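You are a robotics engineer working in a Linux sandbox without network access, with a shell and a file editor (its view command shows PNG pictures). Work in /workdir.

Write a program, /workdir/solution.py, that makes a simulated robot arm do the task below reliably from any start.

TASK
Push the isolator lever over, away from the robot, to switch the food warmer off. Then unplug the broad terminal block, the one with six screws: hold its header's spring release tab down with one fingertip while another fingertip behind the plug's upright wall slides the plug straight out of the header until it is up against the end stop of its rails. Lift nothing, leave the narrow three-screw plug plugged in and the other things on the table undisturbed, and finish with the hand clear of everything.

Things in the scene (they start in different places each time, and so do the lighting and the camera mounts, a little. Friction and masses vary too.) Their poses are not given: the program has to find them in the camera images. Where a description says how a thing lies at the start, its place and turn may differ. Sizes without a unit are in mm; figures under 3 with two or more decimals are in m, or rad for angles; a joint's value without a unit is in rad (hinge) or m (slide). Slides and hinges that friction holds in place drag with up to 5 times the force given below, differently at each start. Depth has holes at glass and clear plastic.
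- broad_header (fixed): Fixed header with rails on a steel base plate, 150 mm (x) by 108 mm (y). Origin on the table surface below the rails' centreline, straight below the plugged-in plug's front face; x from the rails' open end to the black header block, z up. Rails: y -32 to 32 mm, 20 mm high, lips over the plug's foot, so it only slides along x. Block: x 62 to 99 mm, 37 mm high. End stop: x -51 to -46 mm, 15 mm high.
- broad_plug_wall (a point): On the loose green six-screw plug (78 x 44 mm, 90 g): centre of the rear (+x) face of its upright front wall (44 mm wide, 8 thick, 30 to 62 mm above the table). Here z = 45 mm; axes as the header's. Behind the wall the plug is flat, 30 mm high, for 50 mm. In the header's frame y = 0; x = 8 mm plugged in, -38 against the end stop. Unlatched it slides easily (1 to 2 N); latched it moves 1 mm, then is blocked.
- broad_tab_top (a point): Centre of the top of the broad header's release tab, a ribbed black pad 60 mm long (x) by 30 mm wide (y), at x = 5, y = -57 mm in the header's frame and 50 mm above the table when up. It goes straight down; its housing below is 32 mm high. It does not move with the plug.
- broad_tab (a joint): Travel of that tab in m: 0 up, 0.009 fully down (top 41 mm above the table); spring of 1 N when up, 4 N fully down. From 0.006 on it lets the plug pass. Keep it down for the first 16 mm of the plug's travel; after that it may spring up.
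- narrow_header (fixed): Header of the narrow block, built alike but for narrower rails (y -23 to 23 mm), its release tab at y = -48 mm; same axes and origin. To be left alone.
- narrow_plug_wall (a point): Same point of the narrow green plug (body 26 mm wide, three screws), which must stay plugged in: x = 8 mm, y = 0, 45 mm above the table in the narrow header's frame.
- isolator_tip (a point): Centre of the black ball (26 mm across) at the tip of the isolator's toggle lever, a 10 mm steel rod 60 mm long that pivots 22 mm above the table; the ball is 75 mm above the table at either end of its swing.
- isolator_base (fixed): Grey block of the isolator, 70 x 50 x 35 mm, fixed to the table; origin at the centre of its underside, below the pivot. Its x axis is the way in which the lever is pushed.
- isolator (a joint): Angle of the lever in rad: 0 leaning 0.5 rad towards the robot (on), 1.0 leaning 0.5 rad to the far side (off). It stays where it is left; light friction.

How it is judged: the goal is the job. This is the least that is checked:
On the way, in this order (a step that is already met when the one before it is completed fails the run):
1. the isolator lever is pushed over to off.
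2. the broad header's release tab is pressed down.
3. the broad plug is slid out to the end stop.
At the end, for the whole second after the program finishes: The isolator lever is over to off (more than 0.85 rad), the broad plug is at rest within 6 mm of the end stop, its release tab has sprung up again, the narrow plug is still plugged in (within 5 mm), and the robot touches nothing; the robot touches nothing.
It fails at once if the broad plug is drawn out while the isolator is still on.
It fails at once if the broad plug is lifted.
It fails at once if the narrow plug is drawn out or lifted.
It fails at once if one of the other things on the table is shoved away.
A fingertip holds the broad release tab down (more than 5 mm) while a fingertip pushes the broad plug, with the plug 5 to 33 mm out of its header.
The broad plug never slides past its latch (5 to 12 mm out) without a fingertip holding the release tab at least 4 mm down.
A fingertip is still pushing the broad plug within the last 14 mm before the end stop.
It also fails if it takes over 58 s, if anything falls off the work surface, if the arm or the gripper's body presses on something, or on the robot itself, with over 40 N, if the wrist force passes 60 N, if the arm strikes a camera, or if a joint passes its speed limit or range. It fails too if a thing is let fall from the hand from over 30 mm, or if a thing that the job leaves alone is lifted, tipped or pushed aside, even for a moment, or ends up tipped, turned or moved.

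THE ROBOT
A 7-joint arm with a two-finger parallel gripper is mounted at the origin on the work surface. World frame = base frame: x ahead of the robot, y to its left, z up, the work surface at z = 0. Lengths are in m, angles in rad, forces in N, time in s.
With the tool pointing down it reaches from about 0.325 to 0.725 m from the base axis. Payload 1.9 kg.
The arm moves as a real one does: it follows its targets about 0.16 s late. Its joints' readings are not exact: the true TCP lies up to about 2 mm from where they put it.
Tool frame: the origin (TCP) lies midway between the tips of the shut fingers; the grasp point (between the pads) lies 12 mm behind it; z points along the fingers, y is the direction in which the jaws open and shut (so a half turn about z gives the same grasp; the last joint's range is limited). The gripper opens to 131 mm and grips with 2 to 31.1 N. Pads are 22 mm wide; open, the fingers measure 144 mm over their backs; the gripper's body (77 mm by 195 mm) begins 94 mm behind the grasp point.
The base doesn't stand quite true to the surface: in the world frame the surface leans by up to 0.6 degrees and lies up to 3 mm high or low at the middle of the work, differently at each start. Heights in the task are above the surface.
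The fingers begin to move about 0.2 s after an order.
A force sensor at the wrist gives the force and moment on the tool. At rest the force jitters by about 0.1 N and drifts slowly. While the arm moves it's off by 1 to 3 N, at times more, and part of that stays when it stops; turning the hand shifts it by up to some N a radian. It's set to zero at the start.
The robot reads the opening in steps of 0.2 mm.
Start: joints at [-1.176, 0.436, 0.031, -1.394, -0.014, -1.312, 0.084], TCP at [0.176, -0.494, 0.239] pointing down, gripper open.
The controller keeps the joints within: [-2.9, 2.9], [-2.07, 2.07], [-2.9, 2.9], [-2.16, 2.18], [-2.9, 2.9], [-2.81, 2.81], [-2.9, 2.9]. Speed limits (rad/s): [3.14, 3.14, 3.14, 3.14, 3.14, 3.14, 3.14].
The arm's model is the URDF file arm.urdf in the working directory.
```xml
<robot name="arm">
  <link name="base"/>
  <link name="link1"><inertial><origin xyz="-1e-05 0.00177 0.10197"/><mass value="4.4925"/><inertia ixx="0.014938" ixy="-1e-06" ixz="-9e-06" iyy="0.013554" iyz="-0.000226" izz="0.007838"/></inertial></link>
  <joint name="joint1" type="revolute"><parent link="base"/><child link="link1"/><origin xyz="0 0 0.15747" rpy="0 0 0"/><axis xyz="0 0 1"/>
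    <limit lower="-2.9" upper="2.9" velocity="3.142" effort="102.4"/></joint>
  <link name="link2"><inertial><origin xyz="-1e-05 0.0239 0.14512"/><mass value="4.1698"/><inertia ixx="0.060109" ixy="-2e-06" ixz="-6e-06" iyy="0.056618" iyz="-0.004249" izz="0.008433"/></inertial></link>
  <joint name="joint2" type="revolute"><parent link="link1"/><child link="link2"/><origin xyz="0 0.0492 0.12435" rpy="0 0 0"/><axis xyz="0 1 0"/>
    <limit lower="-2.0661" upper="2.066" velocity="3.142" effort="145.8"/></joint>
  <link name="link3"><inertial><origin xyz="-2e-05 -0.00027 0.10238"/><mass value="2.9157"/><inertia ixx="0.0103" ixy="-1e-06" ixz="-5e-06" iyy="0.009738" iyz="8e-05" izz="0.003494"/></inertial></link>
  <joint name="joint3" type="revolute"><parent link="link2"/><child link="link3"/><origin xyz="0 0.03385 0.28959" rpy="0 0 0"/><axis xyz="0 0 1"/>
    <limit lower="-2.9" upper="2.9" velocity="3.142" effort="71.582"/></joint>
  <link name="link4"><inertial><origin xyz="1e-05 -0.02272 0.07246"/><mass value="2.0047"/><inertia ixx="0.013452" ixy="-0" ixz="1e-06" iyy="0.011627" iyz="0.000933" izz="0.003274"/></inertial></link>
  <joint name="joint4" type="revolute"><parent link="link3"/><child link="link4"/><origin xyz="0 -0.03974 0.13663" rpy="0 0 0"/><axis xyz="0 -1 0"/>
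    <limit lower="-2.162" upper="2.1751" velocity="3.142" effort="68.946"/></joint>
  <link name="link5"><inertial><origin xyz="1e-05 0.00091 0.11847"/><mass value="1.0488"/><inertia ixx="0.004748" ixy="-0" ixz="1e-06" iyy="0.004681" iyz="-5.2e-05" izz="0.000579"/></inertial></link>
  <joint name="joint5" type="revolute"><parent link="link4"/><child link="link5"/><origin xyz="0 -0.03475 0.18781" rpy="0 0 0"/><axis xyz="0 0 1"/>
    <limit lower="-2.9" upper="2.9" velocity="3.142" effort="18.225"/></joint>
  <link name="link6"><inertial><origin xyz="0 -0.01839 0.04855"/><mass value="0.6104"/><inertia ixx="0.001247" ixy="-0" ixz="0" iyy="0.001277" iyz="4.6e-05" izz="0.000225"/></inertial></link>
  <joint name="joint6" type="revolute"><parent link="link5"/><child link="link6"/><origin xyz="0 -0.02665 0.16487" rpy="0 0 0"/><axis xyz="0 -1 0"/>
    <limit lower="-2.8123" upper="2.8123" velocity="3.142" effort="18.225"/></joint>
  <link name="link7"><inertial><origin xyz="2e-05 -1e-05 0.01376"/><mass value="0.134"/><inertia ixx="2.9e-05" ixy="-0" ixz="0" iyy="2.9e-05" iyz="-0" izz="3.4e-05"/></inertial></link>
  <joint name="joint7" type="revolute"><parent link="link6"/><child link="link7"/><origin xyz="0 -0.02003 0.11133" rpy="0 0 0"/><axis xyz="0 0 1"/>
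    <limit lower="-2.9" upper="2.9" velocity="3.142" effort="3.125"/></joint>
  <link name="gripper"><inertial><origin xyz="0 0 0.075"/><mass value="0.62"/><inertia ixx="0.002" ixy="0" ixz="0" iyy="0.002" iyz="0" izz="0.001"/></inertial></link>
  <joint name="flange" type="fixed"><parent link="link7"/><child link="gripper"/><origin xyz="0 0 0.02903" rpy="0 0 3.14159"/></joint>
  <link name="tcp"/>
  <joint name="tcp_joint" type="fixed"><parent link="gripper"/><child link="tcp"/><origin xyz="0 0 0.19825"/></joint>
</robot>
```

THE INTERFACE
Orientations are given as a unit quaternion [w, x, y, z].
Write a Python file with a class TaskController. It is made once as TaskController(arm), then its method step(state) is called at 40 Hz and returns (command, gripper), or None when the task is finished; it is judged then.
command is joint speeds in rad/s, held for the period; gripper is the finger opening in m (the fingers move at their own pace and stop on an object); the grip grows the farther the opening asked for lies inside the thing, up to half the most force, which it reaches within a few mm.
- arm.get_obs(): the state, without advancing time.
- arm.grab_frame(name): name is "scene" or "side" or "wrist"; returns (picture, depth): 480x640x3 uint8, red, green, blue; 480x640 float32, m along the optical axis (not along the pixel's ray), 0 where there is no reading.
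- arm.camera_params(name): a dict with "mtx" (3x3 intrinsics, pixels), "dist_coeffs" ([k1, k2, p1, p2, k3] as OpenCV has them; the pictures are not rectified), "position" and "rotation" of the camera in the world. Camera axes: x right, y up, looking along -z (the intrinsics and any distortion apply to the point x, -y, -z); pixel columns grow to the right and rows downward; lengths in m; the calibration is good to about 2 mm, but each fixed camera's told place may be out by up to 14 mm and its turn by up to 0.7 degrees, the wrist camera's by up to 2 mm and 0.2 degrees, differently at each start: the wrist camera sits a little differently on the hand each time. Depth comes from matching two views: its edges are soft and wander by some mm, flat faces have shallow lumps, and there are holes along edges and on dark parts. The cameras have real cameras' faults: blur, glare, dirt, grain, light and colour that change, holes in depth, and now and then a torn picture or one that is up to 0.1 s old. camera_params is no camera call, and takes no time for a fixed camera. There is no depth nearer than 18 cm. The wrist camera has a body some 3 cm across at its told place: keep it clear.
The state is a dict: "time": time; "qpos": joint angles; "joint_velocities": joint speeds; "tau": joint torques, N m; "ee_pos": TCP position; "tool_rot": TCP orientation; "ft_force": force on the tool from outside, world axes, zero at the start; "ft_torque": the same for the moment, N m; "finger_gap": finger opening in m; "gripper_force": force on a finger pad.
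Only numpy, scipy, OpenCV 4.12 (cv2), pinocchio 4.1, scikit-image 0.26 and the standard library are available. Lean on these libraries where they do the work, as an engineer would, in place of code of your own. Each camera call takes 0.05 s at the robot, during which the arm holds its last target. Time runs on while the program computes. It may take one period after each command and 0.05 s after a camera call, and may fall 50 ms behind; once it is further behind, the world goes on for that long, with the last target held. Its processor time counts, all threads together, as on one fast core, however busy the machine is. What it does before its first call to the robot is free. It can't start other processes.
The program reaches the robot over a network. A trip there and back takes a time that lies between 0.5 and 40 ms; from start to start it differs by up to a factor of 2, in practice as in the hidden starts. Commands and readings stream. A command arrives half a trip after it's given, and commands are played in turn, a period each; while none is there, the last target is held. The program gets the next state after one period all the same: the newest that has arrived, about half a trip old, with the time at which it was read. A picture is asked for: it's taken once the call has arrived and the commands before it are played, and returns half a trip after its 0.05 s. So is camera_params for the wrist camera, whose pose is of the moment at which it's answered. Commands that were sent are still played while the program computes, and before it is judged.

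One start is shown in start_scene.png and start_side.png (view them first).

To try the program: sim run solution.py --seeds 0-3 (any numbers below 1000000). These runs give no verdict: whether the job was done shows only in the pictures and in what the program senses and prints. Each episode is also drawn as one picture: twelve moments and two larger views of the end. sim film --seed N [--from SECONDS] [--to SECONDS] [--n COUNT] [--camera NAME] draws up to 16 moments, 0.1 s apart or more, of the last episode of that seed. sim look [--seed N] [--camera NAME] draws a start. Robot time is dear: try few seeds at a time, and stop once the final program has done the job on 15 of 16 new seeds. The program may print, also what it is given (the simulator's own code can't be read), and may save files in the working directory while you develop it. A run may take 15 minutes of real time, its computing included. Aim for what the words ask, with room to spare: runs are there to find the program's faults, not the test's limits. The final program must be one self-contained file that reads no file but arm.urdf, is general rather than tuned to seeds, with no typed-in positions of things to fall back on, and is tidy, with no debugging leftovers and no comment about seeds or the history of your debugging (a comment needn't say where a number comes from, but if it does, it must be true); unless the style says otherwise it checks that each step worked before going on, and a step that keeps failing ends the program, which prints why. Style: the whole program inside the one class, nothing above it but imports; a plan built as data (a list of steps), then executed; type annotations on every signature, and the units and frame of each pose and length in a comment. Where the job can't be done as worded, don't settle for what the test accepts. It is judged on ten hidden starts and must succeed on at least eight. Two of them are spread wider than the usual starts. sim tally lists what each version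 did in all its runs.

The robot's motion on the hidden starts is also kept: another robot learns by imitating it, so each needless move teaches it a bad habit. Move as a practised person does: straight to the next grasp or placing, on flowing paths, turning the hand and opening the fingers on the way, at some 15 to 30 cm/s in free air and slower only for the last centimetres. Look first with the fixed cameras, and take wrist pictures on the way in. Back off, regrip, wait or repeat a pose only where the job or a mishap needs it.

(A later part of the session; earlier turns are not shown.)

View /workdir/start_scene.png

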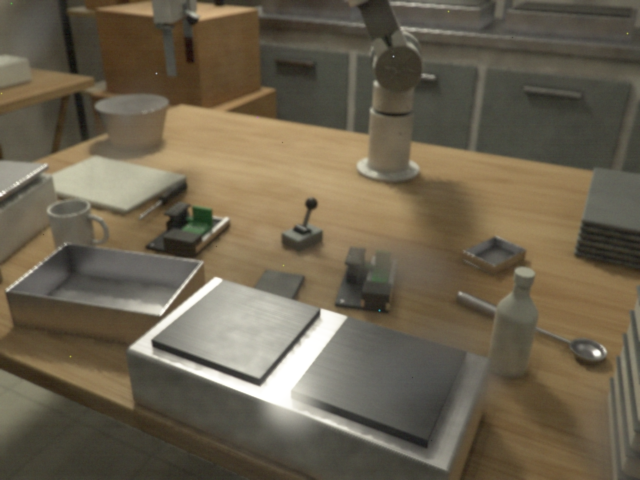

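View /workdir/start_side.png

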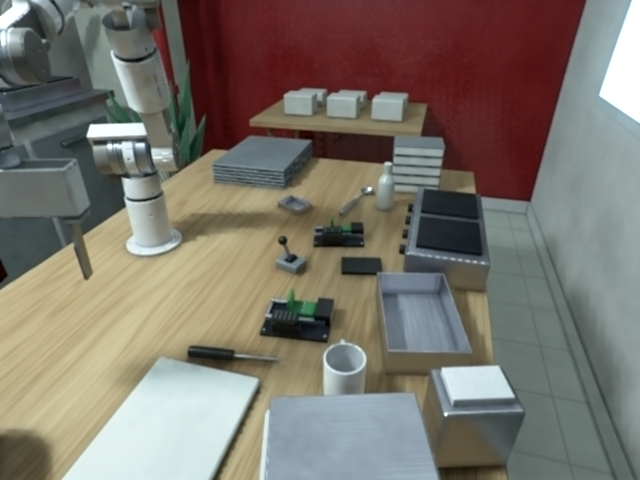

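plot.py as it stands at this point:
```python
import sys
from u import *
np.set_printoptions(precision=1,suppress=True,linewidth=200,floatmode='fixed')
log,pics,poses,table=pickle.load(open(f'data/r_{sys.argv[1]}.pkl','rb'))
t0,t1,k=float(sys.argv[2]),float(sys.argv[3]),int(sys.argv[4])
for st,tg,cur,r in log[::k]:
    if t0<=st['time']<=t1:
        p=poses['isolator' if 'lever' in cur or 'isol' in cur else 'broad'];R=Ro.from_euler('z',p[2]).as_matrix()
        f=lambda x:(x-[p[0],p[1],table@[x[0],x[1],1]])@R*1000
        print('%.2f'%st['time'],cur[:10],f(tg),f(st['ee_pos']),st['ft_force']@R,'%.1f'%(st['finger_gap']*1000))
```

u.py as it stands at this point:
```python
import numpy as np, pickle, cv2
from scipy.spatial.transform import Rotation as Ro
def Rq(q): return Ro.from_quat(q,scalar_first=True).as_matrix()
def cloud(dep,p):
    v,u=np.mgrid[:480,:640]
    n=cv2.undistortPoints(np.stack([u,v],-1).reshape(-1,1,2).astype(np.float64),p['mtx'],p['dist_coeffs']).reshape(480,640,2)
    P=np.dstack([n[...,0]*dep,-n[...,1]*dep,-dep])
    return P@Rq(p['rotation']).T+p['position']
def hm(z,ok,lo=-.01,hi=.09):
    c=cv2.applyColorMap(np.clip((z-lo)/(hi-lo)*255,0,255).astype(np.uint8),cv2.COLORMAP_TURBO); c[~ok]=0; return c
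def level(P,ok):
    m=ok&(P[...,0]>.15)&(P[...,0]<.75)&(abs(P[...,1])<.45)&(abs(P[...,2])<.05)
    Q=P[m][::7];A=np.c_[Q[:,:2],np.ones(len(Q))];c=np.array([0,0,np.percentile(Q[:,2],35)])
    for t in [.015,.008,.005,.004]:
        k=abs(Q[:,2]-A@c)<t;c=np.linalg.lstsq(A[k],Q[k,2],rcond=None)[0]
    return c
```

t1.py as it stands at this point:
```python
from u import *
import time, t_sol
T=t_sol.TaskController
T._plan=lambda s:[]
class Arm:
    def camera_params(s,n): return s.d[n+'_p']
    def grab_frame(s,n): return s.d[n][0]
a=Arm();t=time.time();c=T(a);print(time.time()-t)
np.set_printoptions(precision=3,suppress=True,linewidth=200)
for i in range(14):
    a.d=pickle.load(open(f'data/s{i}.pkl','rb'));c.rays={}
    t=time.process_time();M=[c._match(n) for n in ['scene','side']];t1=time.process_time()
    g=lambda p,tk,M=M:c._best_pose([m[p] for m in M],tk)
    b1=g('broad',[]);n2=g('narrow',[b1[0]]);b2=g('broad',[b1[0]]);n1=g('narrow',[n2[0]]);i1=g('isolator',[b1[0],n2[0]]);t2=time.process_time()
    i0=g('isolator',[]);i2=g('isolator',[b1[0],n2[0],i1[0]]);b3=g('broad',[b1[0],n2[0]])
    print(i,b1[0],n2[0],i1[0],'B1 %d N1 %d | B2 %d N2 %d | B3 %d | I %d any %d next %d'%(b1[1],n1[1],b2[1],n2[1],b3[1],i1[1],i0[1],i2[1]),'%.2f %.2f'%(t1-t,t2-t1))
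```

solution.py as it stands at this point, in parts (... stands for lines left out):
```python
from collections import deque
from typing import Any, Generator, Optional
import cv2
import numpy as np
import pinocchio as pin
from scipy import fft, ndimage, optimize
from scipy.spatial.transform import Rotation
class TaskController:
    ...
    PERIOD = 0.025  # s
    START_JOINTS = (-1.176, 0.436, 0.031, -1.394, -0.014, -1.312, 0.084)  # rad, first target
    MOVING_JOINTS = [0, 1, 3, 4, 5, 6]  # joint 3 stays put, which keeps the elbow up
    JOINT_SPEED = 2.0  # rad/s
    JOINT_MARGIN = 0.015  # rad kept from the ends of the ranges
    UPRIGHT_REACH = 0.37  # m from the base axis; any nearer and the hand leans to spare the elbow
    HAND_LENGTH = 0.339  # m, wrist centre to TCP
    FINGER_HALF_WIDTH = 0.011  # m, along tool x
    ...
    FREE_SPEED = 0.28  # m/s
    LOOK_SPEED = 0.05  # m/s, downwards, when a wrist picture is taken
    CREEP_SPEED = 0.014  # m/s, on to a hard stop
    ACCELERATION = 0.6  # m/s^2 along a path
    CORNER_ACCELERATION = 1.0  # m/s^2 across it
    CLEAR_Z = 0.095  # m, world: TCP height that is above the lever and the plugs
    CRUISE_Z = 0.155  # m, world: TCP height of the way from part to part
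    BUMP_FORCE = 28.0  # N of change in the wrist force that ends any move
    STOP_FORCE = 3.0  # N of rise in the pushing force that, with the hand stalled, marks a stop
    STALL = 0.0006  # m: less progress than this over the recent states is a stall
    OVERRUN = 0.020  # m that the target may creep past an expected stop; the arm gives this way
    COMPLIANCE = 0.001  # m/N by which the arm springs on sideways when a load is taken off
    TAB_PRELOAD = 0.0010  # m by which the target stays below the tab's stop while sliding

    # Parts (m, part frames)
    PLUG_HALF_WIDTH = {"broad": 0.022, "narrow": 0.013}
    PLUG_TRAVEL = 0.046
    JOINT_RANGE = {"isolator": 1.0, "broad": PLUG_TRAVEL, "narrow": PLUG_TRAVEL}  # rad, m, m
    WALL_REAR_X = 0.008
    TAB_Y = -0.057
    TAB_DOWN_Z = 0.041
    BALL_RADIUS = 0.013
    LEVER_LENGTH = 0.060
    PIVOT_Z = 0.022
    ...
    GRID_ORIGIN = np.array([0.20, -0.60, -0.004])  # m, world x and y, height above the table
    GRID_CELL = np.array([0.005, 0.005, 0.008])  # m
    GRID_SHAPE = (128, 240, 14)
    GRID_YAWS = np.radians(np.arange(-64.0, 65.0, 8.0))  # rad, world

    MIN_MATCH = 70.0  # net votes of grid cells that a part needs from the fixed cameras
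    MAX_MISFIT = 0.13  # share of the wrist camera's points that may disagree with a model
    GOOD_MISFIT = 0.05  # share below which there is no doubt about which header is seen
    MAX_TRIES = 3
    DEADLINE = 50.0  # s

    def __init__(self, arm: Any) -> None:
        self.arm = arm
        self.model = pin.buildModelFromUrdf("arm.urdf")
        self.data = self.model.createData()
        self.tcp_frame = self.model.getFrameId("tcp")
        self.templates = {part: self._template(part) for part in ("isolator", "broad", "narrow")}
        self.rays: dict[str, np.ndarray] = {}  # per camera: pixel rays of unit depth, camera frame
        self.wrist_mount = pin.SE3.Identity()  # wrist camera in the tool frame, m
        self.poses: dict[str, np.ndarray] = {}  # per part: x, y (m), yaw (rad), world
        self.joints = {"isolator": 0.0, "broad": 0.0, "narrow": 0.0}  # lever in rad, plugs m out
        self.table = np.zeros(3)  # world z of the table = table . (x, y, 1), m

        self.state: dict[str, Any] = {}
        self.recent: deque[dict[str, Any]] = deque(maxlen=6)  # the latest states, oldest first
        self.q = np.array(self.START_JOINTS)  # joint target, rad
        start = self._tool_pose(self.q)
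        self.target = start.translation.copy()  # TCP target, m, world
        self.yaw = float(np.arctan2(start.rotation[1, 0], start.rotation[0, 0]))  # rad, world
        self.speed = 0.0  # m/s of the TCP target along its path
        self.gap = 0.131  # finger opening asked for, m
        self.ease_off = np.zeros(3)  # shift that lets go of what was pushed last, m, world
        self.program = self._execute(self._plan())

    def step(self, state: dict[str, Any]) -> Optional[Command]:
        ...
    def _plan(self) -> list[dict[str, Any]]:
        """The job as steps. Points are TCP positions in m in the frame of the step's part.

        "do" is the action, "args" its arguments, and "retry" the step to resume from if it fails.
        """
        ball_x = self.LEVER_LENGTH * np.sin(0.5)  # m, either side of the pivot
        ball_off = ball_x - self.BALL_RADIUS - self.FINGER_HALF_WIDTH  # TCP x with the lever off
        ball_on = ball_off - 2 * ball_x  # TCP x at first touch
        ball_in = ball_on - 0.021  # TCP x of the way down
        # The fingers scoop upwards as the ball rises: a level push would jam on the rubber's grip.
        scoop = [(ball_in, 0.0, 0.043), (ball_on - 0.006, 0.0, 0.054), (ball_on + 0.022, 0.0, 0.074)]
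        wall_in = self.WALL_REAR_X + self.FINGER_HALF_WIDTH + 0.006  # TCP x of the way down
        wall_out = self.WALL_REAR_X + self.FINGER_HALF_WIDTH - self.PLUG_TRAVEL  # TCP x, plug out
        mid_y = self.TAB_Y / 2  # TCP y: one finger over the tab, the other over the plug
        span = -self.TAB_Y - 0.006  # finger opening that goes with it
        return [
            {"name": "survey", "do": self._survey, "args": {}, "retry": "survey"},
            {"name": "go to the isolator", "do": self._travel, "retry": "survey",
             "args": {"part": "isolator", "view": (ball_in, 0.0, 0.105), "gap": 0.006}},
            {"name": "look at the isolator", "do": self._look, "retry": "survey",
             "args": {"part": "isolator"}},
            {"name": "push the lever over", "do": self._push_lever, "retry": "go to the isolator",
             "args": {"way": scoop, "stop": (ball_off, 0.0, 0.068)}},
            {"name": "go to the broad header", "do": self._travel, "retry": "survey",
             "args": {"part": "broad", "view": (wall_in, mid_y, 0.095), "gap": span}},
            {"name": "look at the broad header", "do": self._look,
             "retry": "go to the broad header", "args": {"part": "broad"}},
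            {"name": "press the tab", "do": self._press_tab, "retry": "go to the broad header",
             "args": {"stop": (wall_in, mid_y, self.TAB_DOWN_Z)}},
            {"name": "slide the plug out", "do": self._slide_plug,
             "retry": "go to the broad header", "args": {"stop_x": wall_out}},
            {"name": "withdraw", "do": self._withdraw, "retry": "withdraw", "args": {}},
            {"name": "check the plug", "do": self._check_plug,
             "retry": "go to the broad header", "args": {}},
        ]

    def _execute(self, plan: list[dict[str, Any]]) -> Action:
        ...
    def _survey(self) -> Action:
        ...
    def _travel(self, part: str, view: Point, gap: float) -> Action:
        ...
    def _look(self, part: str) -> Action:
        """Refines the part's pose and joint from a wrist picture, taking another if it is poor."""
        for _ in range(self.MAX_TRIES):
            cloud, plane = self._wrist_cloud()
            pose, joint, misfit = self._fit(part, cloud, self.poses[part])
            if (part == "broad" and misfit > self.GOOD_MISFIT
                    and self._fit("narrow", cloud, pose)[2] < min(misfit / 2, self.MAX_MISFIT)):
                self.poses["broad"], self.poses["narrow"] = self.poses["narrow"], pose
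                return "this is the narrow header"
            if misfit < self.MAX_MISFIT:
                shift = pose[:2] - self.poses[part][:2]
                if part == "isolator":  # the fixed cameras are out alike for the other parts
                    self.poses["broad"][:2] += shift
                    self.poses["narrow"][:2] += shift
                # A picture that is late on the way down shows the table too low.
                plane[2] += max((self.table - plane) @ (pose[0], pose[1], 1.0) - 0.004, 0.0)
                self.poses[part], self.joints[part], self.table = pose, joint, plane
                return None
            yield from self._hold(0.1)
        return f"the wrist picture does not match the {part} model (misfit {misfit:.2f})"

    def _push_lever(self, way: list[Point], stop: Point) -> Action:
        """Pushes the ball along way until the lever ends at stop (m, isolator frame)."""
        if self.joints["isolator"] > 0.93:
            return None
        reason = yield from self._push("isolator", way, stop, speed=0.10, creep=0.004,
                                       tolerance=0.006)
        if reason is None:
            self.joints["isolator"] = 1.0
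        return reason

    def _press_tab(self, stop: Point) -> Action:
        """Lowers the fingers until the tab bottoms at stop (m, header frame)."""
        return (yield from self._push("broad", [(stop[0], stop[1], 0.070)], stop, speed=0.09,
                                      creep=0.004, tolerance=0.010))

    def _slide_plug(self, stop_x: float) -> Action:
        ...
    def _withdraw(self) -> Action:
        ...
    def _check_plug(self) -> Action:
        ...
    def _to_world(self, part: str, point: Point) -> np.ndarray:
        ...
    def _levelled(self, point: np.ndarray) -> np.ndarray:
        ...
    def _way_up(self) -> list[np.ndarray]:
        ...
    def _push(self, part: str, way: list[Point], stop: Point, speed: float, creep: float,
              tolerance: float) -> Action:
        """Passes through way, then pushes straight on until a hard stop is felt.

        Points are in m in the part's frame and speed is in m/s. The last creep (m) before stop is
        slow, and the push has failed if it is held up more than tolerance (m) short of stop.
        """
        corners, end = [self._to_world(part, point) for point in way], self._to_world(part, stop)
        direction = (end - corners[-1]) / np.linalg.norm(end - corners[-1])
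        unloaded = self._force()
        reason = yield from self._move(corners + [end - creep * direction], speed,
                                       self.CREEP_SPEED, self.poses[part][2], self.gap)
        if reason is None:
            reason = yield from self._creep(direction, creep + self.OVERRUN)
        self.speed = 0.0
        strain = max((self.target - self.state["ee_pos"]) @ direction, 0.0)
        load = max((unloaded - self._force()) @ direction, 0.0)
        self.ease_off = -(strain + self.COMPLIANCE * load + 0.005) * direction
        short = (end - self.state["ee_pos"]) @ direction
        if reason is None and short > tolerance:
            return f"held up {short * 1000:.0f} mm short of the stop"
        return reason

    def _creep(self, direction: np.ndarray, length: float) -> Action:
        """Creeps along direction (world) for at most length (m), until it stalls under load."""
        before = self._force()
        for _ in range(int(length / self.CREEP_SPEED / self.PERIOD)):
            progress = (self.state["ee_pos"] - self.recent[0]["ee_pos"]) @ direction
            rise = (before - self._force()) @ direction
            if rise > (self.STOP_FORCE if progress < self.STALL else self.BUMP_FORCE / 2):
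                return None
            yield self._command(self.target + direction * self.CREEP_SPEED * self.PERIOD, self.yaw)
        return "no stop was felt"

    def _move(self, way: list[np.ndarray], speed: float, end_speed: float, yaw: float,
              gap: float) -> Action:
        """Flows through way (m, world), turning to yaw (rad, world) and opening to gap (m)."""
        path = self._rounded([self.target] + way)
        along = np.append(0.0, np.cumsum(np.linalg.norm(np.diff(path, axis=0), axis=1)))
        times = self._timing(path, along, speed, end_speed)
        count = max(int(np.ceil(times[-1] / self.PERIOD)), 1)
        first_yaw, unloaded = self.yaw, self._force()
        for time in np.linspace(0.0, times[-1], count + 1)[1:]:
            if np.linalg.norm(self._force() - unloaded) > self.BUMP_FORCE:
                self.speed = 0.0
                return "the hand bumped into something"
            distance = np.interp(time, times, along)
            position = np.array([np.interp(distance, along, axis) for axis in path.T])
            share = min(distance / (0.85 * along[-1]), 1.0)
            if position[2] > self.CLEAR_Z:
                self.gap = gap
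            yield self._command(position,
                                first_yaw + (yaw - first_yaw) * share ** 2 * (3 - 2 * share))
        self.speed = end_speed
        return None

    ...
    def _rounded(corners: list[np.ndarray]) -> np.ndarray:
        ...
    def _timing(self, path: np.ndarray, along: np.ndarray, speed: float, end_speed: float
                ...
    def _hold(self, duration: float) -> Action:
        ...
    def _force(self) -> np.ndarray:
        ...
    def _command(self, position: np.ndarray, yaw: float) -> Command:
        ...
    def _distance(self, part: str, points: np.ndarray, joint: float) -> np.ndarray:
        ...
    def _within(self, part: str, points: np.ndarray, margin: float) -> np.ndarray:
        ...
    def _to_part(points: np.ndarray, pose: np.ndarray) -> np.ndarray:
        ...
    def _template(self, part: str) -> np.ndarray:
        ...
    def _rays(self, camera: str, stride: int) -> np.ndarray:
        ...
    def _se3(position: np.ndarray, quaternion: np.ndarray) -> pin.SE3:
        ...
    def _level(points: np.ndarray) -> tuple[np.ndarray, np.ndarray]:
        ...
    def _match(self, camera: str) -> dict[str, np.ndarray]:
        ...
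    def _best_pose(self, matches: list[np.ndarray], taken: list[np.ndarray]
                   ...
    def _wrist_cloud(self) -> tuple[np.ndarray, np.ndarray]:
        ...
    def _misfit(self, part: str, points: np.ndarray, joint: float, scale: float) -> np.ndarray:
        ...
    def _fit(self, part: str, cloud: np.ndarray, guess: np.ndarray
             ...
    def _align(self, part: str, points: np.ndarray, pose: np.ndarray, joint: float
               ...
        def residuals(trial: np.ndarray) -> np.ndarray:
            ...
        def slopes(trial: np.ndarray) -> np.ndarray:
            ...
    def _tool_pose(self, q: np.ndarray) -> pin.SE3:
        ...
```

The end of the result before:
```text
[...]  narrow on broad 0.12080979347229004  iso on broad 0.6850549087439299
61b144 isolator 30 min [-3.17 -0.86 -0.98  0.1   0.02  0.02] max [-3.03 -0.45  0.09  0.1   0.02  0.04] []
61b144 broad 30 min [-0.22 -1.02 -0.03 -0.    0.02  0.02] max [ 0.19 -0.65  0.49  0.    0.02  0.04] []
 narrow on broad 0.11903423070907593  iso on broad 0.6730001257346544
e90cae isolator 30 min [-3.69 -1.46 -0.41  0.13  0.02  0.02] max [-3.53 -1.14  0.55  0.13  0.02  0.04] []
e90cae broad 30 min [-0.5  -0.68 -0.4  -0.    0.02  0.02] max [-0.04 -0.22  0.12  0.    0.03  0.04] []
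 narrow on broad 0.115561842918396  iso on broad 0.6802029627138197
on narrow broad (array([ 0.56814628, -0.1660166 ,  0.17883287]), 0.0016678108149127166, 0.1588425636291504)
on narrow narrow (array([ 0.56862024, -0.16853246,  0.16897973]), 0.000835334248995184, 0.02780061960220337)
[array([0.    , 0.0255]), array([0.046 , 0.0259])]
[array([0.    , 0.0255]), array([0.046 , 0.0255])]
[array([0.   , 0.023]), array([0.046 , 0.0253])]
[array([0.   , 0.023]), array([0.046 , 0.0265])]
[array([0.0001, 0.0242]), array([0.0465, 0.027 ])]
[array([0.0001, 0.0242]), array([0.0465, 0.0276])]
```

```bash
cd /workdir; sed -i 's/0.0, 0.074)\]/0.0, 0.073)]/; s/(ball_off, 0.0, 0.068)/(ball_off, 0.0, 0.066)/' solution.py; cat solution.py devtail.txt > dev.py; sim run dev.py --seeds 4-10 | grep -v "printed\|drawn"
```

```text
seed 4: ran (12.46 s, 0.17 s of it while the program computed)
  peaks (forces smoothed over 0.04 s; joint_speed as a share of its limit): {'wrist_N': 14.34, 'joint_speed': 0.46}
    t=2.98 isolator [0.4547 0.0887 0.3824] d [ 4.7  6.2 -2.1] j 0.080 mis 0.018 tz 1.9 [-0.32 -0.02] cpu 0.029
    t=5.28 push the lever over None past 1.5 Fmax 14.9 ease 20 
    t=6.93 broad [ 0.4881  0.2912 -0.2875] d [ 0.9 -0.  -0.5] j 0.001 mis 0.023 tz 1.6 [-0.46  0.11] cpu 0.033
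    t=8.16 press the tab None past -0.9 Fmax 9.9 ease 19 
    t=9.88 slide the plug out None past 0.9 Fmax 13.5 ease 23 tab rise 0.8
    withdraw Fz min -2.5
    t=11.11 broad [ 0.4882  0.2922 -0.2817] d [0.1 1.  0.3] j 0.046 mis 0.025 tz 1.3 [-0.46  0.11] cpu 0.033
    Done: the isolator is off and the broad plug is at its end stop.
    8783d9
seed 5: ran (12.27 s, 0.23 s of it while the program computed)
  peaks (forces smoothed over 0.04 s; joint_speed as a share of its limit): {'wrist_N': 16.42, 'joint_speed': 0.23}
    t=2.49 isolator [ 0.4574 -0.0832  0.21  ] d [-0.1  6.8  4. ] j 0.166 mis 0.018 tz -1.4 [0.1  0.52] cpu 0.036
    t=4.67 push the lever over None past 0.0 Fmax 7.4 ease 15 
    t=6.24 broad [ 0.4239 -0.2128 -0.1452] d [-1.1 -2.1 -0.3] j 0.000 mis 0.023 tz -2.6 [0.11 0.51] cpu 0.054
    t=7.62 press the tab None past 1.3 Fmax 11.0 ease 20 
    t=9.68 slide the plug out None past 2.1 Fmax 15.7 ease 27 tab rise 0.7
    withdraw Fz min -1.9
    t=10.93 broad [ 0.4245 -0.2123 -0.1413] d [0.6 0.5 0.2] j 0.047 mis 0.027 tz -2.7 [0.12 0.49] cpu 0.036
    Done: the isolator is off and the broad plug is at its end stop.
    0a38eb
seed 6: ran (12.77 s, 0.17 s of it while the program computed)
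  peaks (forces smoothed over 0.04 s; joint_speed as a share of its limit): {'wrist_N': 13.4, 'joint_speed': 0.25}
    t=2.71 isolator [ 0.4382 -0.0577 -0.4305] d [-9.3 -2.7 -0.7] j 0.160 mis 0.016 tz 5.8 [-0.38  0.24] cpu 0.030
    t=4.96 push the lever over None past 2.0 Fmax 7.6 ease 16 
    t=7.01 broad [ 0.5923  0.2113 -0.0813] d [ 4.1 -3.5  3.3] j -0.000 mis 0.021 tz 5.4 [-0.45  0.31] cpu 0.035
    t=8.54 press the tab None past 3.6 Fmax 9.5 ease 18 
    t=10.19 slide the plug out None past 0.3 Fmax 14.0 ease 24 tab rise 1.1
    withdraw Fz min -1.8
    t=11.42 broad [ 0.5923  0.212  -0.0807] d [0.  0.7 0. ] j 0.046 mis 0.026 tz 5.3 [-0.45  0.3 ] cpu 0.037
    Done: the isolator is off and the broad plug is at its end stop.
    b6c261
seed 7: ran (13.0 s, 0.18 s of it while the program computed)
  peaks (forces smoothed over 0.04 s; joint_speed as a share of its limit): {'wrist_N': 13.0, 'joint_speed': 0.24}
    t=2.94 isolator [ 0.4837  0.026  -0.1533] d [ 6.2 -4.  -8.8] j 0.108 mis 0.017 tz 3.1 [0.21 0.5 ] cpu 0.039
    t=5.19 push the lever over None past 1.7 Fmax 7.3 ease 14 
    t=7.24 broad [ 0.5541 -0.2216 -0.1796] d [ 5.4 -0.1 -2.3] j -0.000 mis 0.034 tz 0.8 [0.41 0.56] cpu 0.040
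    t=8.65 press the tab None past 1.8 Fmax 8.6 ease 17 
    t=10.40 slide the plug out None past 0.4 Fmax 13.3 ease 24 tab rise 0.8
    withdraw Fz min -2.2
    t=11.65 broad [ 0.5544 -0.221  -0.1769] d [0.3 0.6 0.2] j 0.046 mis 0.027 tz 1.6 [0.28 0.51] cpu 0.032
    Done: the isolator is off and the broad plug is at its end stop.
    b76e9b
seed 8: ran (12.47 s, 0.15 s of it while the program computed)
  peaks (forces smoothed over 0.04 s; joint_speed as a share of its limit): {'wrist_N': 14.81, 'joint_speed': 0.25}
    t=2.73 isolator [0.4414 0.005  0.21  ] d [-6.1  7.5  4. ] j 0.086 mis 0.017 tz 1.8 [-0.13 -0.09] cpu 0.036
    t=5.03 push the lever over None past 2.1 Fmax 9.8 ease 16 
    t=6.81 broad [0.4919 0.2249 0.2104] d [ 0.6 -2.6  4.1] j 0.000 mis 0.021 tz 1.6 [-0.31  0.03] cpu 0.041
    t=8.21 press the tab None past 2.3 Fmax 9.6 ease 19 
    t=9.88 slide the plug out None past 0.2 Fmax 14.8 ease 25 tab rise 1.0
    withdraw Fz min -1.6
    t=11.11 broad [0.4922 0.2258 0.2021] d [ 0.2  0.9 -0.5] j 0.046 mis 0.024 tz 1.5 [-0.22  0.  ] cpu 0.030
    Done: the isolator is off and the broad plug is at its end stop.
    634f5d
seed 9: ran (12.27 s, 0.14 s of it while the program computed)
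  peaks (forces smoothed over 0.04 s; joint_speed as a share of its limit): {'wrist_N': 12.89, 'joint_speed': 0.29}
    t=2.60 isolator [ 0.5388 -0.0713  0.3969] d [ 6.3 -3.8 -1.3] j 0.159 mis 0.019 tz 1.6 [-0.13 -0.13] cpu 0.038
    t=4.88 push the lever over None past 1.0 Fmax 12.1 ease 20 
    t=6.58 broad [ 0.6045 -0.2224  0.2038] d [ 0.7 -3.7  3.7] j -0.000 mis 0.022 tz 1.3 [-0.11 -0.14] cpu 0.047
    t=8.00 press the tab None past 2.1 Fmax 8.8 ease 17 
    t=9.70 slide the plug out None past 0.6 Fmax 11.6 ease 22 tab rise 0.6
    withdraw Fz min -1.6
    t=10.93 broad [ 0.6048 -0.2219  0.2045] d [0.3 0.5 0. ] j 0.046 mis 0.025 tz 1.4 [-0.11 -0.14] cpu 0.038
    Done: the isolator is off and the broad plug is at its end stop.
    4a0ffa
seed 10: ran (12.67 s, 0.16 s of it while the program computed)
  peaks (forces smoothed over 0.04 s; joint_speed as a share of its limit): {'wrist_N': 14.66, 'joint_speed': 0.29}
    t=3.17 isolator [0.4172 0.1458 0.4068] d [-2.8 -9.2 -0.7] j 0.194 mis 0.020 tz 2.5 [-0.31  0.52] cpu 0.045
    t=5.67 push the lever over None past 3.0 Fmax 13.8 ease 20 
    t=7.24 broad [ 0.5551  0.1518 -0.2396] d [ 2.9 -1.5  2.3] j 0.000 mis 0.024 tz 1.4 [-0.34  0.44] cpu 0.042
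    t=8.52 press the tab None past 0.1 Fmax 9.8 ease 19 
    t=10.09 slide the plug out None past -0.7 Fmax 12.6 ease 22 tab rise 1.0
    withdraw Fz min -1.6
    t=11.32 broad [ 0.5554  0.1524 -0.2343] d [0.3 0.6 0.3] j 0.046 mis 0.026 tz 1.2 [-0.35  0.44] cpu 0.036
    Done: the isolator is off and the broad plug is at its end stop.
    159ed0
7 run
```

```bash
cd /workdir; python plot.py 8783d9 3.6 5.4 2; echo; python plot.py 159ed0 3.8 5.7 2; echo; python plot.py 0a38eb 7.4 10.3 3; ls pics
```

```text
3.63 push the l [-68.8  -0.1  48.3] [-74.7  -1.8  60.8] [ 3.4 -1.0 -0.4] 6.1
3.68 push the l [-66.1   0.0  49.3] [-73.5  -1.1  56.1] [ 2.6 -1.8 -0.1] 6.1
3.73 push the l [-62.4   0.0  51.9] [-72.4  -0.4  52.1] [ 3.8 -2.1  0.4] 6.1
3.78 push the l [-58.4   0.0  54.8] [-71.3   0.1  49.8] [ 2.7 -1.5 -0.6] 6.1
3.83 push the l [-54.3   0.0  57.6] [-68.0   0.2  49.8] [ 2.6 -2.1 -0.3] 6.1
3.88 push the l [-50.1  -0.0  60.5] [-63.8   0.2  51.7] [ 2.2 -1.4 -1.1] 6.1
3.93 push the l [-46.0  -0.0  63.3] [-59.6   0.1  54.2] [ 3.0 -1.7 -0.2] 6.1
3.98 push the l [-41.8  -0.0  66.0] [-55.4   0.1  57.0] [ 2.4 -2.5 -0.2] 6.1
4.03 push the l [-37.3  -0.0  68.1] [-51.3   0.0  59.7] [ 2.9 -2.3 -1.3] 6.1
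4.08 push the l [-32.5  -0.0  69.6] [-47.4   0.0  62.5] [ 3.2 -2.1 -3.5] 6.1
4.13 push the l [-27.6   0.0  70.5] [-47.4   0.1  63.8] [-1.5 -2.6 -4.0] 6.1
4.18 push the l [-22.6  -0.0  70.8] [-44.8   0.1  65.4] [-3.2 -2.9 -0.0] 6.1
4.23 push the l [-17.6  -0.0  70.7] [-40.8   0.0  67.5] [-3.6 -1.9  3.1] 6.1
4.28 push the l [-12.7  -0.0  70.1] [-37.0  -0.0  69.2] [-5.9 -0.5  8.1] 6.1
4.33 push the l [-7.8 -0.0 69.2] [-32.1  -0.2  70.4] [-6.2 -0.3  9.7] 6.1
4.38 push the l [-3.5 -0.0 68.3] [-25.1  -0.4  70.8] [-3.9 -1.1  8.0] 6.1
4.43 push the l [-0.6 -0.0 67.8] [-18.8  -0.4  70.5] [-2.6 -2.5  6.7] 6.1
4.48 push the l [ 0.8  0.0 67.5] [-13.6  -0.5  69.8] [-2.1 -1.1  5.3] 6.1
4.53 push the l [ 1.5  0.0 67.3] [-9.1 -0.5 68.9] [-0.9 -1.5  4.9] 6.1
4.58 push the l [ 2.2  0.0 67.2] [-5.8 -0.5 68.2] [-0.8 -1.0  4.4] 6.1
4.63 push the l [ 2.9  0.0 67.1] [-3.7 -0.5 67.8] [-0.5 -1.8  5.0] 6.1
4.68 push the l [ 3.6  0.0 66.9] [-2.1 -0.5 67.5] [-0.8 -2.1  4.1] 6.1
4.73 push the l [ 4.3  0.0 66.8] [-0.8 -0.5 67.3] [-0.8 -2.1  4.3] 6.1
4.78 push the l [ 5.0  0.0 66.7] [ 0.3 -0.5 67.1] [-1.4 -2.1  4.6] 6.1
4.83 push the l [ 5.6  0.0 66.5] [ 1.3 -0.5 66.9] [-0.9 -2.0  4.0] 6.1
4.88 push the l [ 6.3  0.0 66.4] [ 2.2 -0.5 66.7] [-1.2 -2.0  3.2] 6.1
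4.93 push the l [ 7.0  0.0 66.3] [ 3.1 -0.5 66.5] [-1.4 -2.1  2.8] 6.1
4.98 push the l [ 7.7  0.0 66.1] [ 3.8 -0.5 66.4] [-1.7 -2.3  2.4] 6.1
5.03 push the l [ 8.4  0.0 66.0] [ 4.6 -0.5 66.2] [-1.6 -2.4  1.8] 6.1
5.08 push the l [ 9.1  0.0 65.9] [ 5.3 -0.5 66.0] [-1.3 -2.2  1.5] 6.1
5.13 push the l [ 9.8  0.0 65.7] [ 6.0 -0.5 65.8] [-1.6 -2.6  1.2] 6.1
5.18 push the l [10.5  0.0 65.6] [ 6.1 -0.5 65.7] [-3.1 -2.7  2.8] 6.1
5.23 push the l [11.1  0.0 65.5] [ 6.1 -0.5 65.7] [-4.0 -2.8  4.1] 6.1
5.28 go to the  [  33.3 -197.9   65.5] [  29.6 -201.4   65.7] [-2.5 -5.0  5.8] 6.1
5.33 go to the  [  32.2 -198.7   65.8] [  29.6 -201.4   65.7] [-3.1 -5.7  7.4] 6.1
5.38 go to the  [  30.0 -200.5   66.5] [  29.6 -201.4   65.7] [-4.1 -5.8  8.7] 6.1

3.82 push the l [-68.5   0.1  48.0] [-70.9   2.2  60.4] [ 0.3 -3.0  1.3] 6.1
3.87 push the l [-65.9  -0.0  49.1] [-70.9   1.6  55.7] [-0.6 -2.8  0.5] 6.1
3.92 push the l [-62.4   0.0  51.7] [-70.5   1.0  52.0] [ 0.3 -2.3 -0.4] 6.1
3.97 push the l [-58.3  -0.0  54.6] [-69.9   0.7  49.8] [ 0.4 -2.0 -0.6] 6.1
4.02 push the l [-54.2   0.0  57.4] [-67.7   0.4  49.8] [-0.6 -2.1 -0.6] 6.1
4.07 push the l [-50.1   0.0  60.3] [-63.7   0.4  51.6] [ 0.6 -1.7 -0.6] 6.1
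4.12 push the l [-46.0   0.0  63.1] [-59.4   0.3  54.1] [ 1.3 -2.1 -0.8] 6.1
4.17 push the l [-41.8   0.0  65.7] [-55.3   0.2  56.8] [ 0.7 -1.7  0.7] 6.1
4.22 push the l [-37.3   0.0  67.9] [-51.2   0.2  59.5] [ 0.3 -1.1  0.2] 6.1
4.27 push the l [-32.5  -0.0  69.4] [-47.1   0.1  62.3] [ 0.6 -1.0  0.2] 6.1
4.32 push the l [-27.6   0.0  70.3] [-42.9   0.1  64.8] [-0.3 -1.1 -0.1] 6.1
4.37 push the l [-22.6   0.0  70.6] [-39.8   0.1  66.8] [-2.5 -2.4 -2.3] 6.1
4.42 push the l [-17.6  -0.0  70.4] [-39.4   0.1  67.1] [-4.8 -2.0 -0.7] 6.1
4.47 push the l [-12.7   0.0  69.8] [-36.9   0.0  68.2] [-8.4 -1.8  5.4] 6.1
4.52 push the l [-7.8  0.0 68.9] [-32.4  -0.3  69.6] [-9.9 -1.4  9.5] 6.1
4.57 push the l [-3.5  0.0 68.1] [-25.8  -1.0  70.1] [-6.8 -3.5  7.4] 6.1
4.62 push the l [-0.6  0.0 67.5] [-19.8  -1.3  69.8] [-5.1 -4.1  5.9] 6.1
4.67 push the l [ 0.8  0.0 67.2] [-14.5  -1.5  69.3] [-5.6 -4.0  5.5] 6.1
4.72 push the l [ 1.5 -0.0 67.1] [-9.9 -1.5 68.4] [-3.6 -3.7  4.3] 6.1
4.77 push the l [ 2.2 -0.0 67.0] [-6.5 -1.5 67.7] [-4.0 -2.8  4.5] 6.1
4.82 push the l [ 2.9 -0.0 66.8] [-4.3 -1.6 67.3] [-3.4 -3.6  4.9] 6.1
4.87 push the l [ 3.6 -0.0 66.7] [-2.5 -1.6 67.1] [-3.2 -3.3  3.9] 6.1
4.92 push the l [ 4.3 -0.0 66.6] [-1.1 -1.6 66.9] [-4.0 -3.4  4.0] 6.1
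4.97 push the l [ 5.0 -0.0 66.4] [-0.0 -1.6 66.7] [-3.8 -3.9  3.0] 6.1
5.02 push the l [ 5.6 -0.0 66.3] [ 1.0 -1.6 66.6] [-4.3 -4.2  2.6] 6.1
5.07 push the l [ 6.3 -0.0 66.2] [ 1.9 -1.6 66.4] [-4.0 -5.1  2.1] 6.1
5.12 push the l [ 7.0 -0.0 66.0] [ 2.8 -1.6 66.2] [-4.5 -5.0  1.3] 6.1
5.17 push the l [ 7.7 -0.0 65.9] [ 3.6 -1.6 66.1] [-4.5 -4.9  1.7] 6.1
5.22 push the l [ 8.4 -0.0 65.8] [ 4.2 -1.6 65.9] [-4.3 -5.1  1.7] 6.1
5.27 push the l [ 9.1 -0.0 65.6] [ 4.9 -1.6 65.8] [-4.3 -5.2  1.5] 6.1
5.32 push the l [ 9.8 -0.0 65.5] [ 5.5 -1.6 65.6] [-4.0 -5.6  1.6] 6.1
5.37 push the l [10.5 -0.0 65.4] [ 6.1 -1.7 65.4] [-4.0 -5.2  1.2] 6.1
5.42 push the l [11.1 -0.0 65.2] [ 6.7 -1.7 65.3] [-4.0 -5.3  0.8] 6.1
5.47 push the l [11.8 -0.0 65.1] [ 7.3 -1.7 65.1] [-4.3 -5.4  1.3] 6.1
5.52 push the l [12.5 -0.0 64.9] [ 7.5 -1.7 65.0] [-5.2 -4.7  3.4] 6.1
5.57 push the l [13.2 -0.0 64.8] [ 7.5 -1.7 65.0] [-6.4 -4.7  4.7] 6.1
5.62 push the l [13.9 -0.0 64.7] [ 7.5 -1.7 64.9] [-7.4 -4.4  6.3] 6.1
5.67 go to the  [-121.7  -30.1   64.7] [-125.9  -35.4   64.9] [-4.1 -8.4  7.9] 6.1

7.42 press the  [ 24.3 -29.2  38.5] [ 24.3 -28.9  41.5] [-2.5 -0.7  3.9] 51.0
7.50 press the  [ 24.3 -29.2  37.4] [ 24.4 -28.9  40.4] [-2.1 -0.2  4.2] 51.0
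7.58 press the  [ 24.3 -29.2  36.4] [ 24.4 -29.0  40.1] [-3.6  0.9  8.4] 51.0
7.65 slide the  [ 23.9 -29.2  36.6] [ 24.5 -29.1  39.8] [-4.4  1.8 12.9] 51.0
7.72 slide the  [ 21.5 -29.1  38.8] [ 24.6 -29.2  39.6] [-5.1  2.3 15.6] 51.0
7.80 slide the  [ 17.8 -29.1  38.9] [ 24.5 -29.1  39.7] [-4.3  2.0 15.3] 51.0
7.88 slide the  [ 14.1 -29.0  38.9] [ 24.2 -29.0  40.0] [-1.4  0.7  9.5] 51.0
7.95 slide the  [ 10.4 -29.0  38.9] [ 23.9 -29.0  40.2] [2.0 0.7 5.6] 51.0
8.03 slide the  [  6.7 -29.0  38.9] [ 22.2 -29.3  40.4] [ 3.5 -0.2  4.1] 51.0
8.10 slide the  [  3.0 -29.0  38.9] [ 17.1 -30.0  40.3] [ 2.4 -1.8  4.5] 51.0
8.18 slide the  [ -0.7 -29.0  38.9] [ 13.0 -29.9  40.3] [ 4.0 -2.3  4.4] 51.0
8.25 slide the  [ -4.3 -29.0  38.9] [  8.5 -29.9  40.3] [ 4.4 -1.0  5.2] 51.0
8.32 slide the  [ -8.0 -28.9  38.9] [  4.6 -29.8  40.3] [ 4.8 -1.4  5.5] 51.0
8.40 slide the  [-11.7 -28.9  38.9] [  0.9 -29.8  40.3] [ 4.3 -1.7  4.4] 51.0
8.47 slide the  [-15.4 -28.9  38.9] [ -2.9 -29.9  40.3] [ 4.8 -1.4  5.7] 51.0
8.55 slide the  [-19.1 -28.9  38.9] [ -6.6 -29.8  40.3] [ 4.6 -0.9  4.8] 51.0
8.62 slide the  [-22.8 -28.9  38.9] [-10.3 -29.8  40.3] [ 4.4 -1.3  5.5] 51.0
8.70 slide the  [-26.1 -28.9  38.9] [-14.0 -29.8  40.3] [ 5.3 -2.2  4.5] 51.0
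8.78 slide the  [-27.3 -28.9  38.9] [-17.8 -29.8  40.3] [ 5.2 -1.5  5.4] 51.0
8.85 slide the  [-28.4 -28.9  38.9] [-21.2 -29.8  40.3] [ 4.0 -1.8  5.2] 51.0
8.93 slide the  [-29.4 -28.9  38.9] [-23.1 -29.8  40.3] [ 4.1 -1.7  5.2] 51.0
9.00 slide the  [-30.5 -28.9  38.9] [-24.4 -29.8  40.3] [ 3.9 -2.0  5.2] 51.0
9.07 slide the  [-31.5 -28.9  38.9] [-25.5 -29.8  40.3] [ 3.9 -1.9  5.3] 51.0
9.15 slide the  [-32.6 -28.9  38.9] [-26.6 -29.8  40.3] [ 3.9 -1.7  5.5] 51.0
9.22 slide the  [-33.6 -28.8  38.9] [-27.7 -29.8  40.3] [ 4.0 -1.6  4.8] 51.0
9.30 slide the  [-34.7 -28.8  38.9] [-28.8 -29.8  40.2] [ 3.8 -1.9  5.4] 51.0
9.38 slide the  [-35.7 -28.8  38.9] [-29.6 -29.8  40.3] [ 4.3 -1.5  5.4] 51.0
9.45 slide the  [-36.8 -28.8  38.9] [-29.7 -29.8  40.4] [ 5.0 -1.9  4.3] 51.0
9.53 slide the  [-37.8 -28.8  38.9] [-29.7 -29.8  40.4] [ 6.2 -1.9  3.2] 51.0
9.60 slide the  [-38.9 -28.8  38.9] [-29.7 -29.8  40.5] [ 7.5 -2.0  2.4] 51.0
9.68 withdraw [-39.3 -28.8  38.9] [-29.8 -29.8  40.5] [ 8.5 -1.6  1.2] 51.0
9.75 withdraw [-36.6 -28.8  39.0] [-29.8 -29.8  40.6] [ 9.5 -1.9 -0.3] 51.0
9.82 withdraw [-30.5 -28.9  39.2] [-29.8 -29.8  40.6] [ 9.3 -1.8  0.0] 51.0
9.90 withdraw [-24.2 -28.9  39.8] [-29.8 -29.8  40.6] [ 7.1 -1.3 -0.4] 51.0
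9.97 withdraw [-19.8 -28.9  44.9] [-29.7 -29.8  40.4] [ 2.2 -1.9  3.6] 51.0
10.05 withdraw [-16.6 -28.9  54.6] [-29.4 -29.8  40.5] [-1.5 -2.2  4.0] 51.0
10.12 withdraw [-14.5 -28.9  68.0] [-28.9 -29.7  43.2] [-4.3 -2.1  2.9] 51.0
10.20 withdraw [-13.1 -28.9  84.8] [-23.6 -28.9  50.6] [-1.2 -1.2 -0.8] 51.0
10.28 withdraw [-12.4 -28.9 104.3] [-19.4 -28.3  62.8] [-0.9 -2.6 -1.8] 51.0
film_15_0.png
film_16_0.png
film_19_0.png
film_19_1.png
film_19_2.png
film_26_10.png
film_26_4.png
film_26_5.png
film_26_6.png
film_26_7.png
film_26_8.png
film_26_9.png
look_1.png
look_2.png
look_3.png
look_4.png
```

```bash
cd /workdir; python - <<'E'
s=open('solution.py').read()
def rep(a,b):
    global s
    assert s.count(a)==1,a
    s=s.replace(a,b)
def between(a,b,new):
    global s
    i=s.index(a);j=s.index(b,i);s=s[:i]+new+s[j:]
between("        scoop = [","        wall_in =","        scoop = [(ball_in, 0.0, 0.040), (ball_on - 0.004, 0.0, 0.050), (-0.014, 0.0, 0.073)]\n")
rep("(ball_off, 0.0, 0.066)","(ball_off, 0.0, 0.068)")
rep('''speed=0.10, creep=0.004,
                                       tolerance=0.006)''','''speed=0.10, creep=0.001,
                                       tolerance=0.004)''')
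rep("creep=0.004, tolerance=0.010","creep=0.003, tolerance=0.010")
rep("    BUMP_FORCE = 28.0  # N of change in the wrist force that ends any move","    BUMP_FORCE = 28.0  # N of resistance that ends any move")
between("    OVERRUN =","    COMPLIANCE","    OVERRUN = 0.009  # m that the hand may creep past the place where a stop should be\n    CREEP_TIME = 3.0  # s at most\n")
rep("DEADLINE = 50.0  # s","DEADLINE = 45.0  # s after which nothing is tried again")
rep("        self.ease_off = np.zeros(3)  # shift","        self.unloaded = np.zeros(3)  # wrist force read in free air, N, world\n        self.ease_off = np.zeros(3)  # shift")
rep('''        for _ in range(self.MAX_TRIES):
            cloud''','''        self.unloaded = self._force()
        for _ in range(self.MAX_TRIES):
            cloud''')
rep("        unloaded = self._force()\n        reason","        reason")
rep("self._creep(direction, creep + self.OVERRUN)","self._creep(direction, end)")
rep("max((unloaded - self._force())","max((self.unloaded - self._force())")
between("    def _creep","    def _move(",'''    def _creep(self, direction: np.ndarray, stop: np.ndarray) -> Action:
        """Creeps along direction (world) until the hand stalls under load near stop (m, world)."""
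        before = self._force()
        for _ in range(round(self.CREEP_TIME / self.PERIOD)):
            progress = (self.state["ee_pos"] - self.recent[0]["ee_pos"]) @ direction
            rise = (before - self._force()) @ direction
            if rise > (self.STOP_FORCE if progress < self.STALL else self.BUMP_FORCE / 2):
                return None
            if (self.state["ee_pos"] - stop) @ direction > self.OVERRUN:
                break
            yield self._command(self.target + direction * self.CREEP_SPEED * self.PERIOD, self.yaw)
        return "no stop was felt"

''')
between("        first_yaw, unloaded","            share = min(distance",'''        first_yaw = self.yaw
        for time in np.linspace(0.0, times[-1], count + 1)[1:]:
            distance = np.interp(time, times, along)
            position = np.array([np.interp(distance, along, axis) for axis in path.T])
            heading = (position - self.target) / (np.linalg.norm(position - self.target) + 1e-9)
            if (self.unloaded - self._force()) @ heading > self.BUMP_FORCE:
                self.speed = 0.0
                return "the hand bumped into something"
''')
open('solution.py','w').write(s)
E
cat > t5.py <<'E'
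from u import *
import solution, copy
np.set_printoptions(precision=3,suppress=True,linewidth=200)
class Arm:
    def camera_params(s,n): return s.d[n+'_p']
    def grab_frame(s,n): return s.d[n][0]
    def get_obs(s): return s.d['st']
a=Arm();c=solution.TaskController(a);rng=np.random.default_rng(0)
def survey():
    try: next(c._survey())
    except StopIteration as e: return e.value
# perception: whole scene turned/shifted, plus extra per-camera error
for i in range(14):
    d=pickle.load(open(f'data/s{i}.pkl','rb'));a.d=d;survey();P0=copy.deepcopy(c.poses);w=0;wa=0
    im,dep=d['side'][0];P=cloud(dep,d['side_p'])[dep>0];P=c._level(P[(P[:,0]>.2)&(P[:,0]<.85)&(abs(P[:,1])<.6)])[0]
    cl=[]
    for part in ['broad','narrow']:
        L=c._to_part(P[(P[:,2]>.14)&(P[:,2]<.3)&(P[:,0]>.4)],P0[part]);dd=np.hypot(np.maximum(np.maximum(-.066-L[:,0],L[:,0]-.064),0),np.maximum(np.maximum(-.126-L[:,1],L[:,1]-.069),0));cl.append(np.sort(dd)[5])
    b=P[(P[:,1]>.35)&(P[:,1]<.5)&(P[:,0]>.6)&(P[:,0]<.72)]
    for k in range(4):
        e=copy.deepcopy(d);th=rng.uniform(-.45,.45);R=Ro.from_euler('z',th);o=np.array([.5,0,0]);sh=rng.uniform(-1,1,3)*[.04,.06,0]
        for n in ['scene','side']:
            p=e[n+'_p'];p['position']=R.apply(p['position']-o)+o+sh+rng.uniform(-.006,.006,3);p['rotation']=(R*Ro.from_quat(p['rotation'],scalar_first=True)).as_quat(scalar_first=True)
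        a.d=e;r=survey();assert r is None
        for p in P0:
            x=R.apply(np.r_[P0[p][:2],0]-o)+o+sh;w=max(w,np.linalg.norm(x[:2]-c.poses[p][:2]));wa=max(wa,abs(P0[p][2]+th-c.poses[p][2]))
    print(i,'worst',round(w,3),round(wa,2),'body clearance',np.round(cl,3),'bottle top',b[:,2].max().round(3) if len(b) else None)
# reach
for p,y in [((.30,0,.045),0),((.32,.1,.045),.6),((.29,-.1,.045),-.6),((.33,0,.1),0),((.67,.3,.157),-.6),((.66,-.33,.157),.6),((.66,.3,.04),-.6),((.33,-.3,.04),.6)]:
    c.q=np.array(c.START_JOINTS);p0=np.array([.176,-.494,.239]);m=0
    for u in np.linspace(0,1,120): v,_=c._command(p0+(p-p0)*u,-1.227+(y+1.227)*u);m=max(m,abs(v).max())
    print(p,(c._tool_pose(c.q).translation-p)*1000,c.q,round(m,2))
E
OMP_NUM_THREADS=1 python t5.py
```

```text
0 worst 0.006 0.11 body clearance [0.132 0.239] bottle top 0.159
1 worst 0.006 0.09 body clearance [0.34  0.169] bottle top 0.158
2 worst 0.007 0.12 body clearance [0.129 0.341] bottle top 0.16
3 worst 0.007 0.14 body clearance [0.271 0.202] bottle top 0.16
4 worst 0.007 0.14 body clearance [0.128 0.341] bottle top 0.159
5 worst 0.005 0.15 body clearance [0.367 0.3  ] bottle top 0.158
6 worst 0.006 0.15 body clearance [0.13  0.318] bottle top 0.16
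7 worst 0.01 0.12 body clearance [0.248 0.216] bottle top 0.157
8 worst 0.005 0.12 body clearance [0.148 0.255] bottle top 0.156
9 worst 0.005 0.12 body clearance [0.175 0.184] bottle top 0.158
10 worst 0.008 0.08 body clearance [0.211 0.264] bottle top 0.161
11 worst 0.004 0.12 body clearance [0.114 0.24 ] bottle top 0.157
12 worst 0.005 0.1 body clearance [0.307 0.092] bottle top 0.16
13 worst 0.007 0.19 body clearance [0.376 0.127] bottle top 0.159
(0.3, 0, 0.045) [-0.  0. -0.] [ 0.078  0.412  0.031 -2.144  0.014 -0.79   0.097] 0.63
(0.32, 0.1, 0.045) [-0. -0.  0.] [ 0.381  0.401  0.031 -2.141 -0.002 -0.702 -0.188] 0.73
(0.29, -0.1, 0.045) [-0.  0. -0.] [-0.254  0.41   0.031 -2.143  0.011 -0.774  0.367] 0.52
(0.33, 0, 0.1) [-0.  0. -0.] [ 0.077  0.286  0.031 -2.087  0.005 -0.887  0.104] 0.58
(0.67, 0.3, 0.157) [-2.267 -3.914  0.483] [ 0.463  1.079  0.031 -0.45  -0.027 -1.613  1.08 ] 2.0
(0.66, -0.33, 0.157) [-0.  0. -0.] [-0.417  1.124  0.031 -0.357 -0.028 -1.661 -1.006] 1.54
(0.66, 0.3, 0.04) [-0. -0. -0.] [ 0.469  1.109  0.031 -0.723 -0.029 -1.31   1.09 ] 1.78
(0.33, -0.3, 0.04) [-0.  0. -0.] [-0.676  0.528  0.031 -1.916 -0.024 -0.698 -1.23 ] 0.47
```

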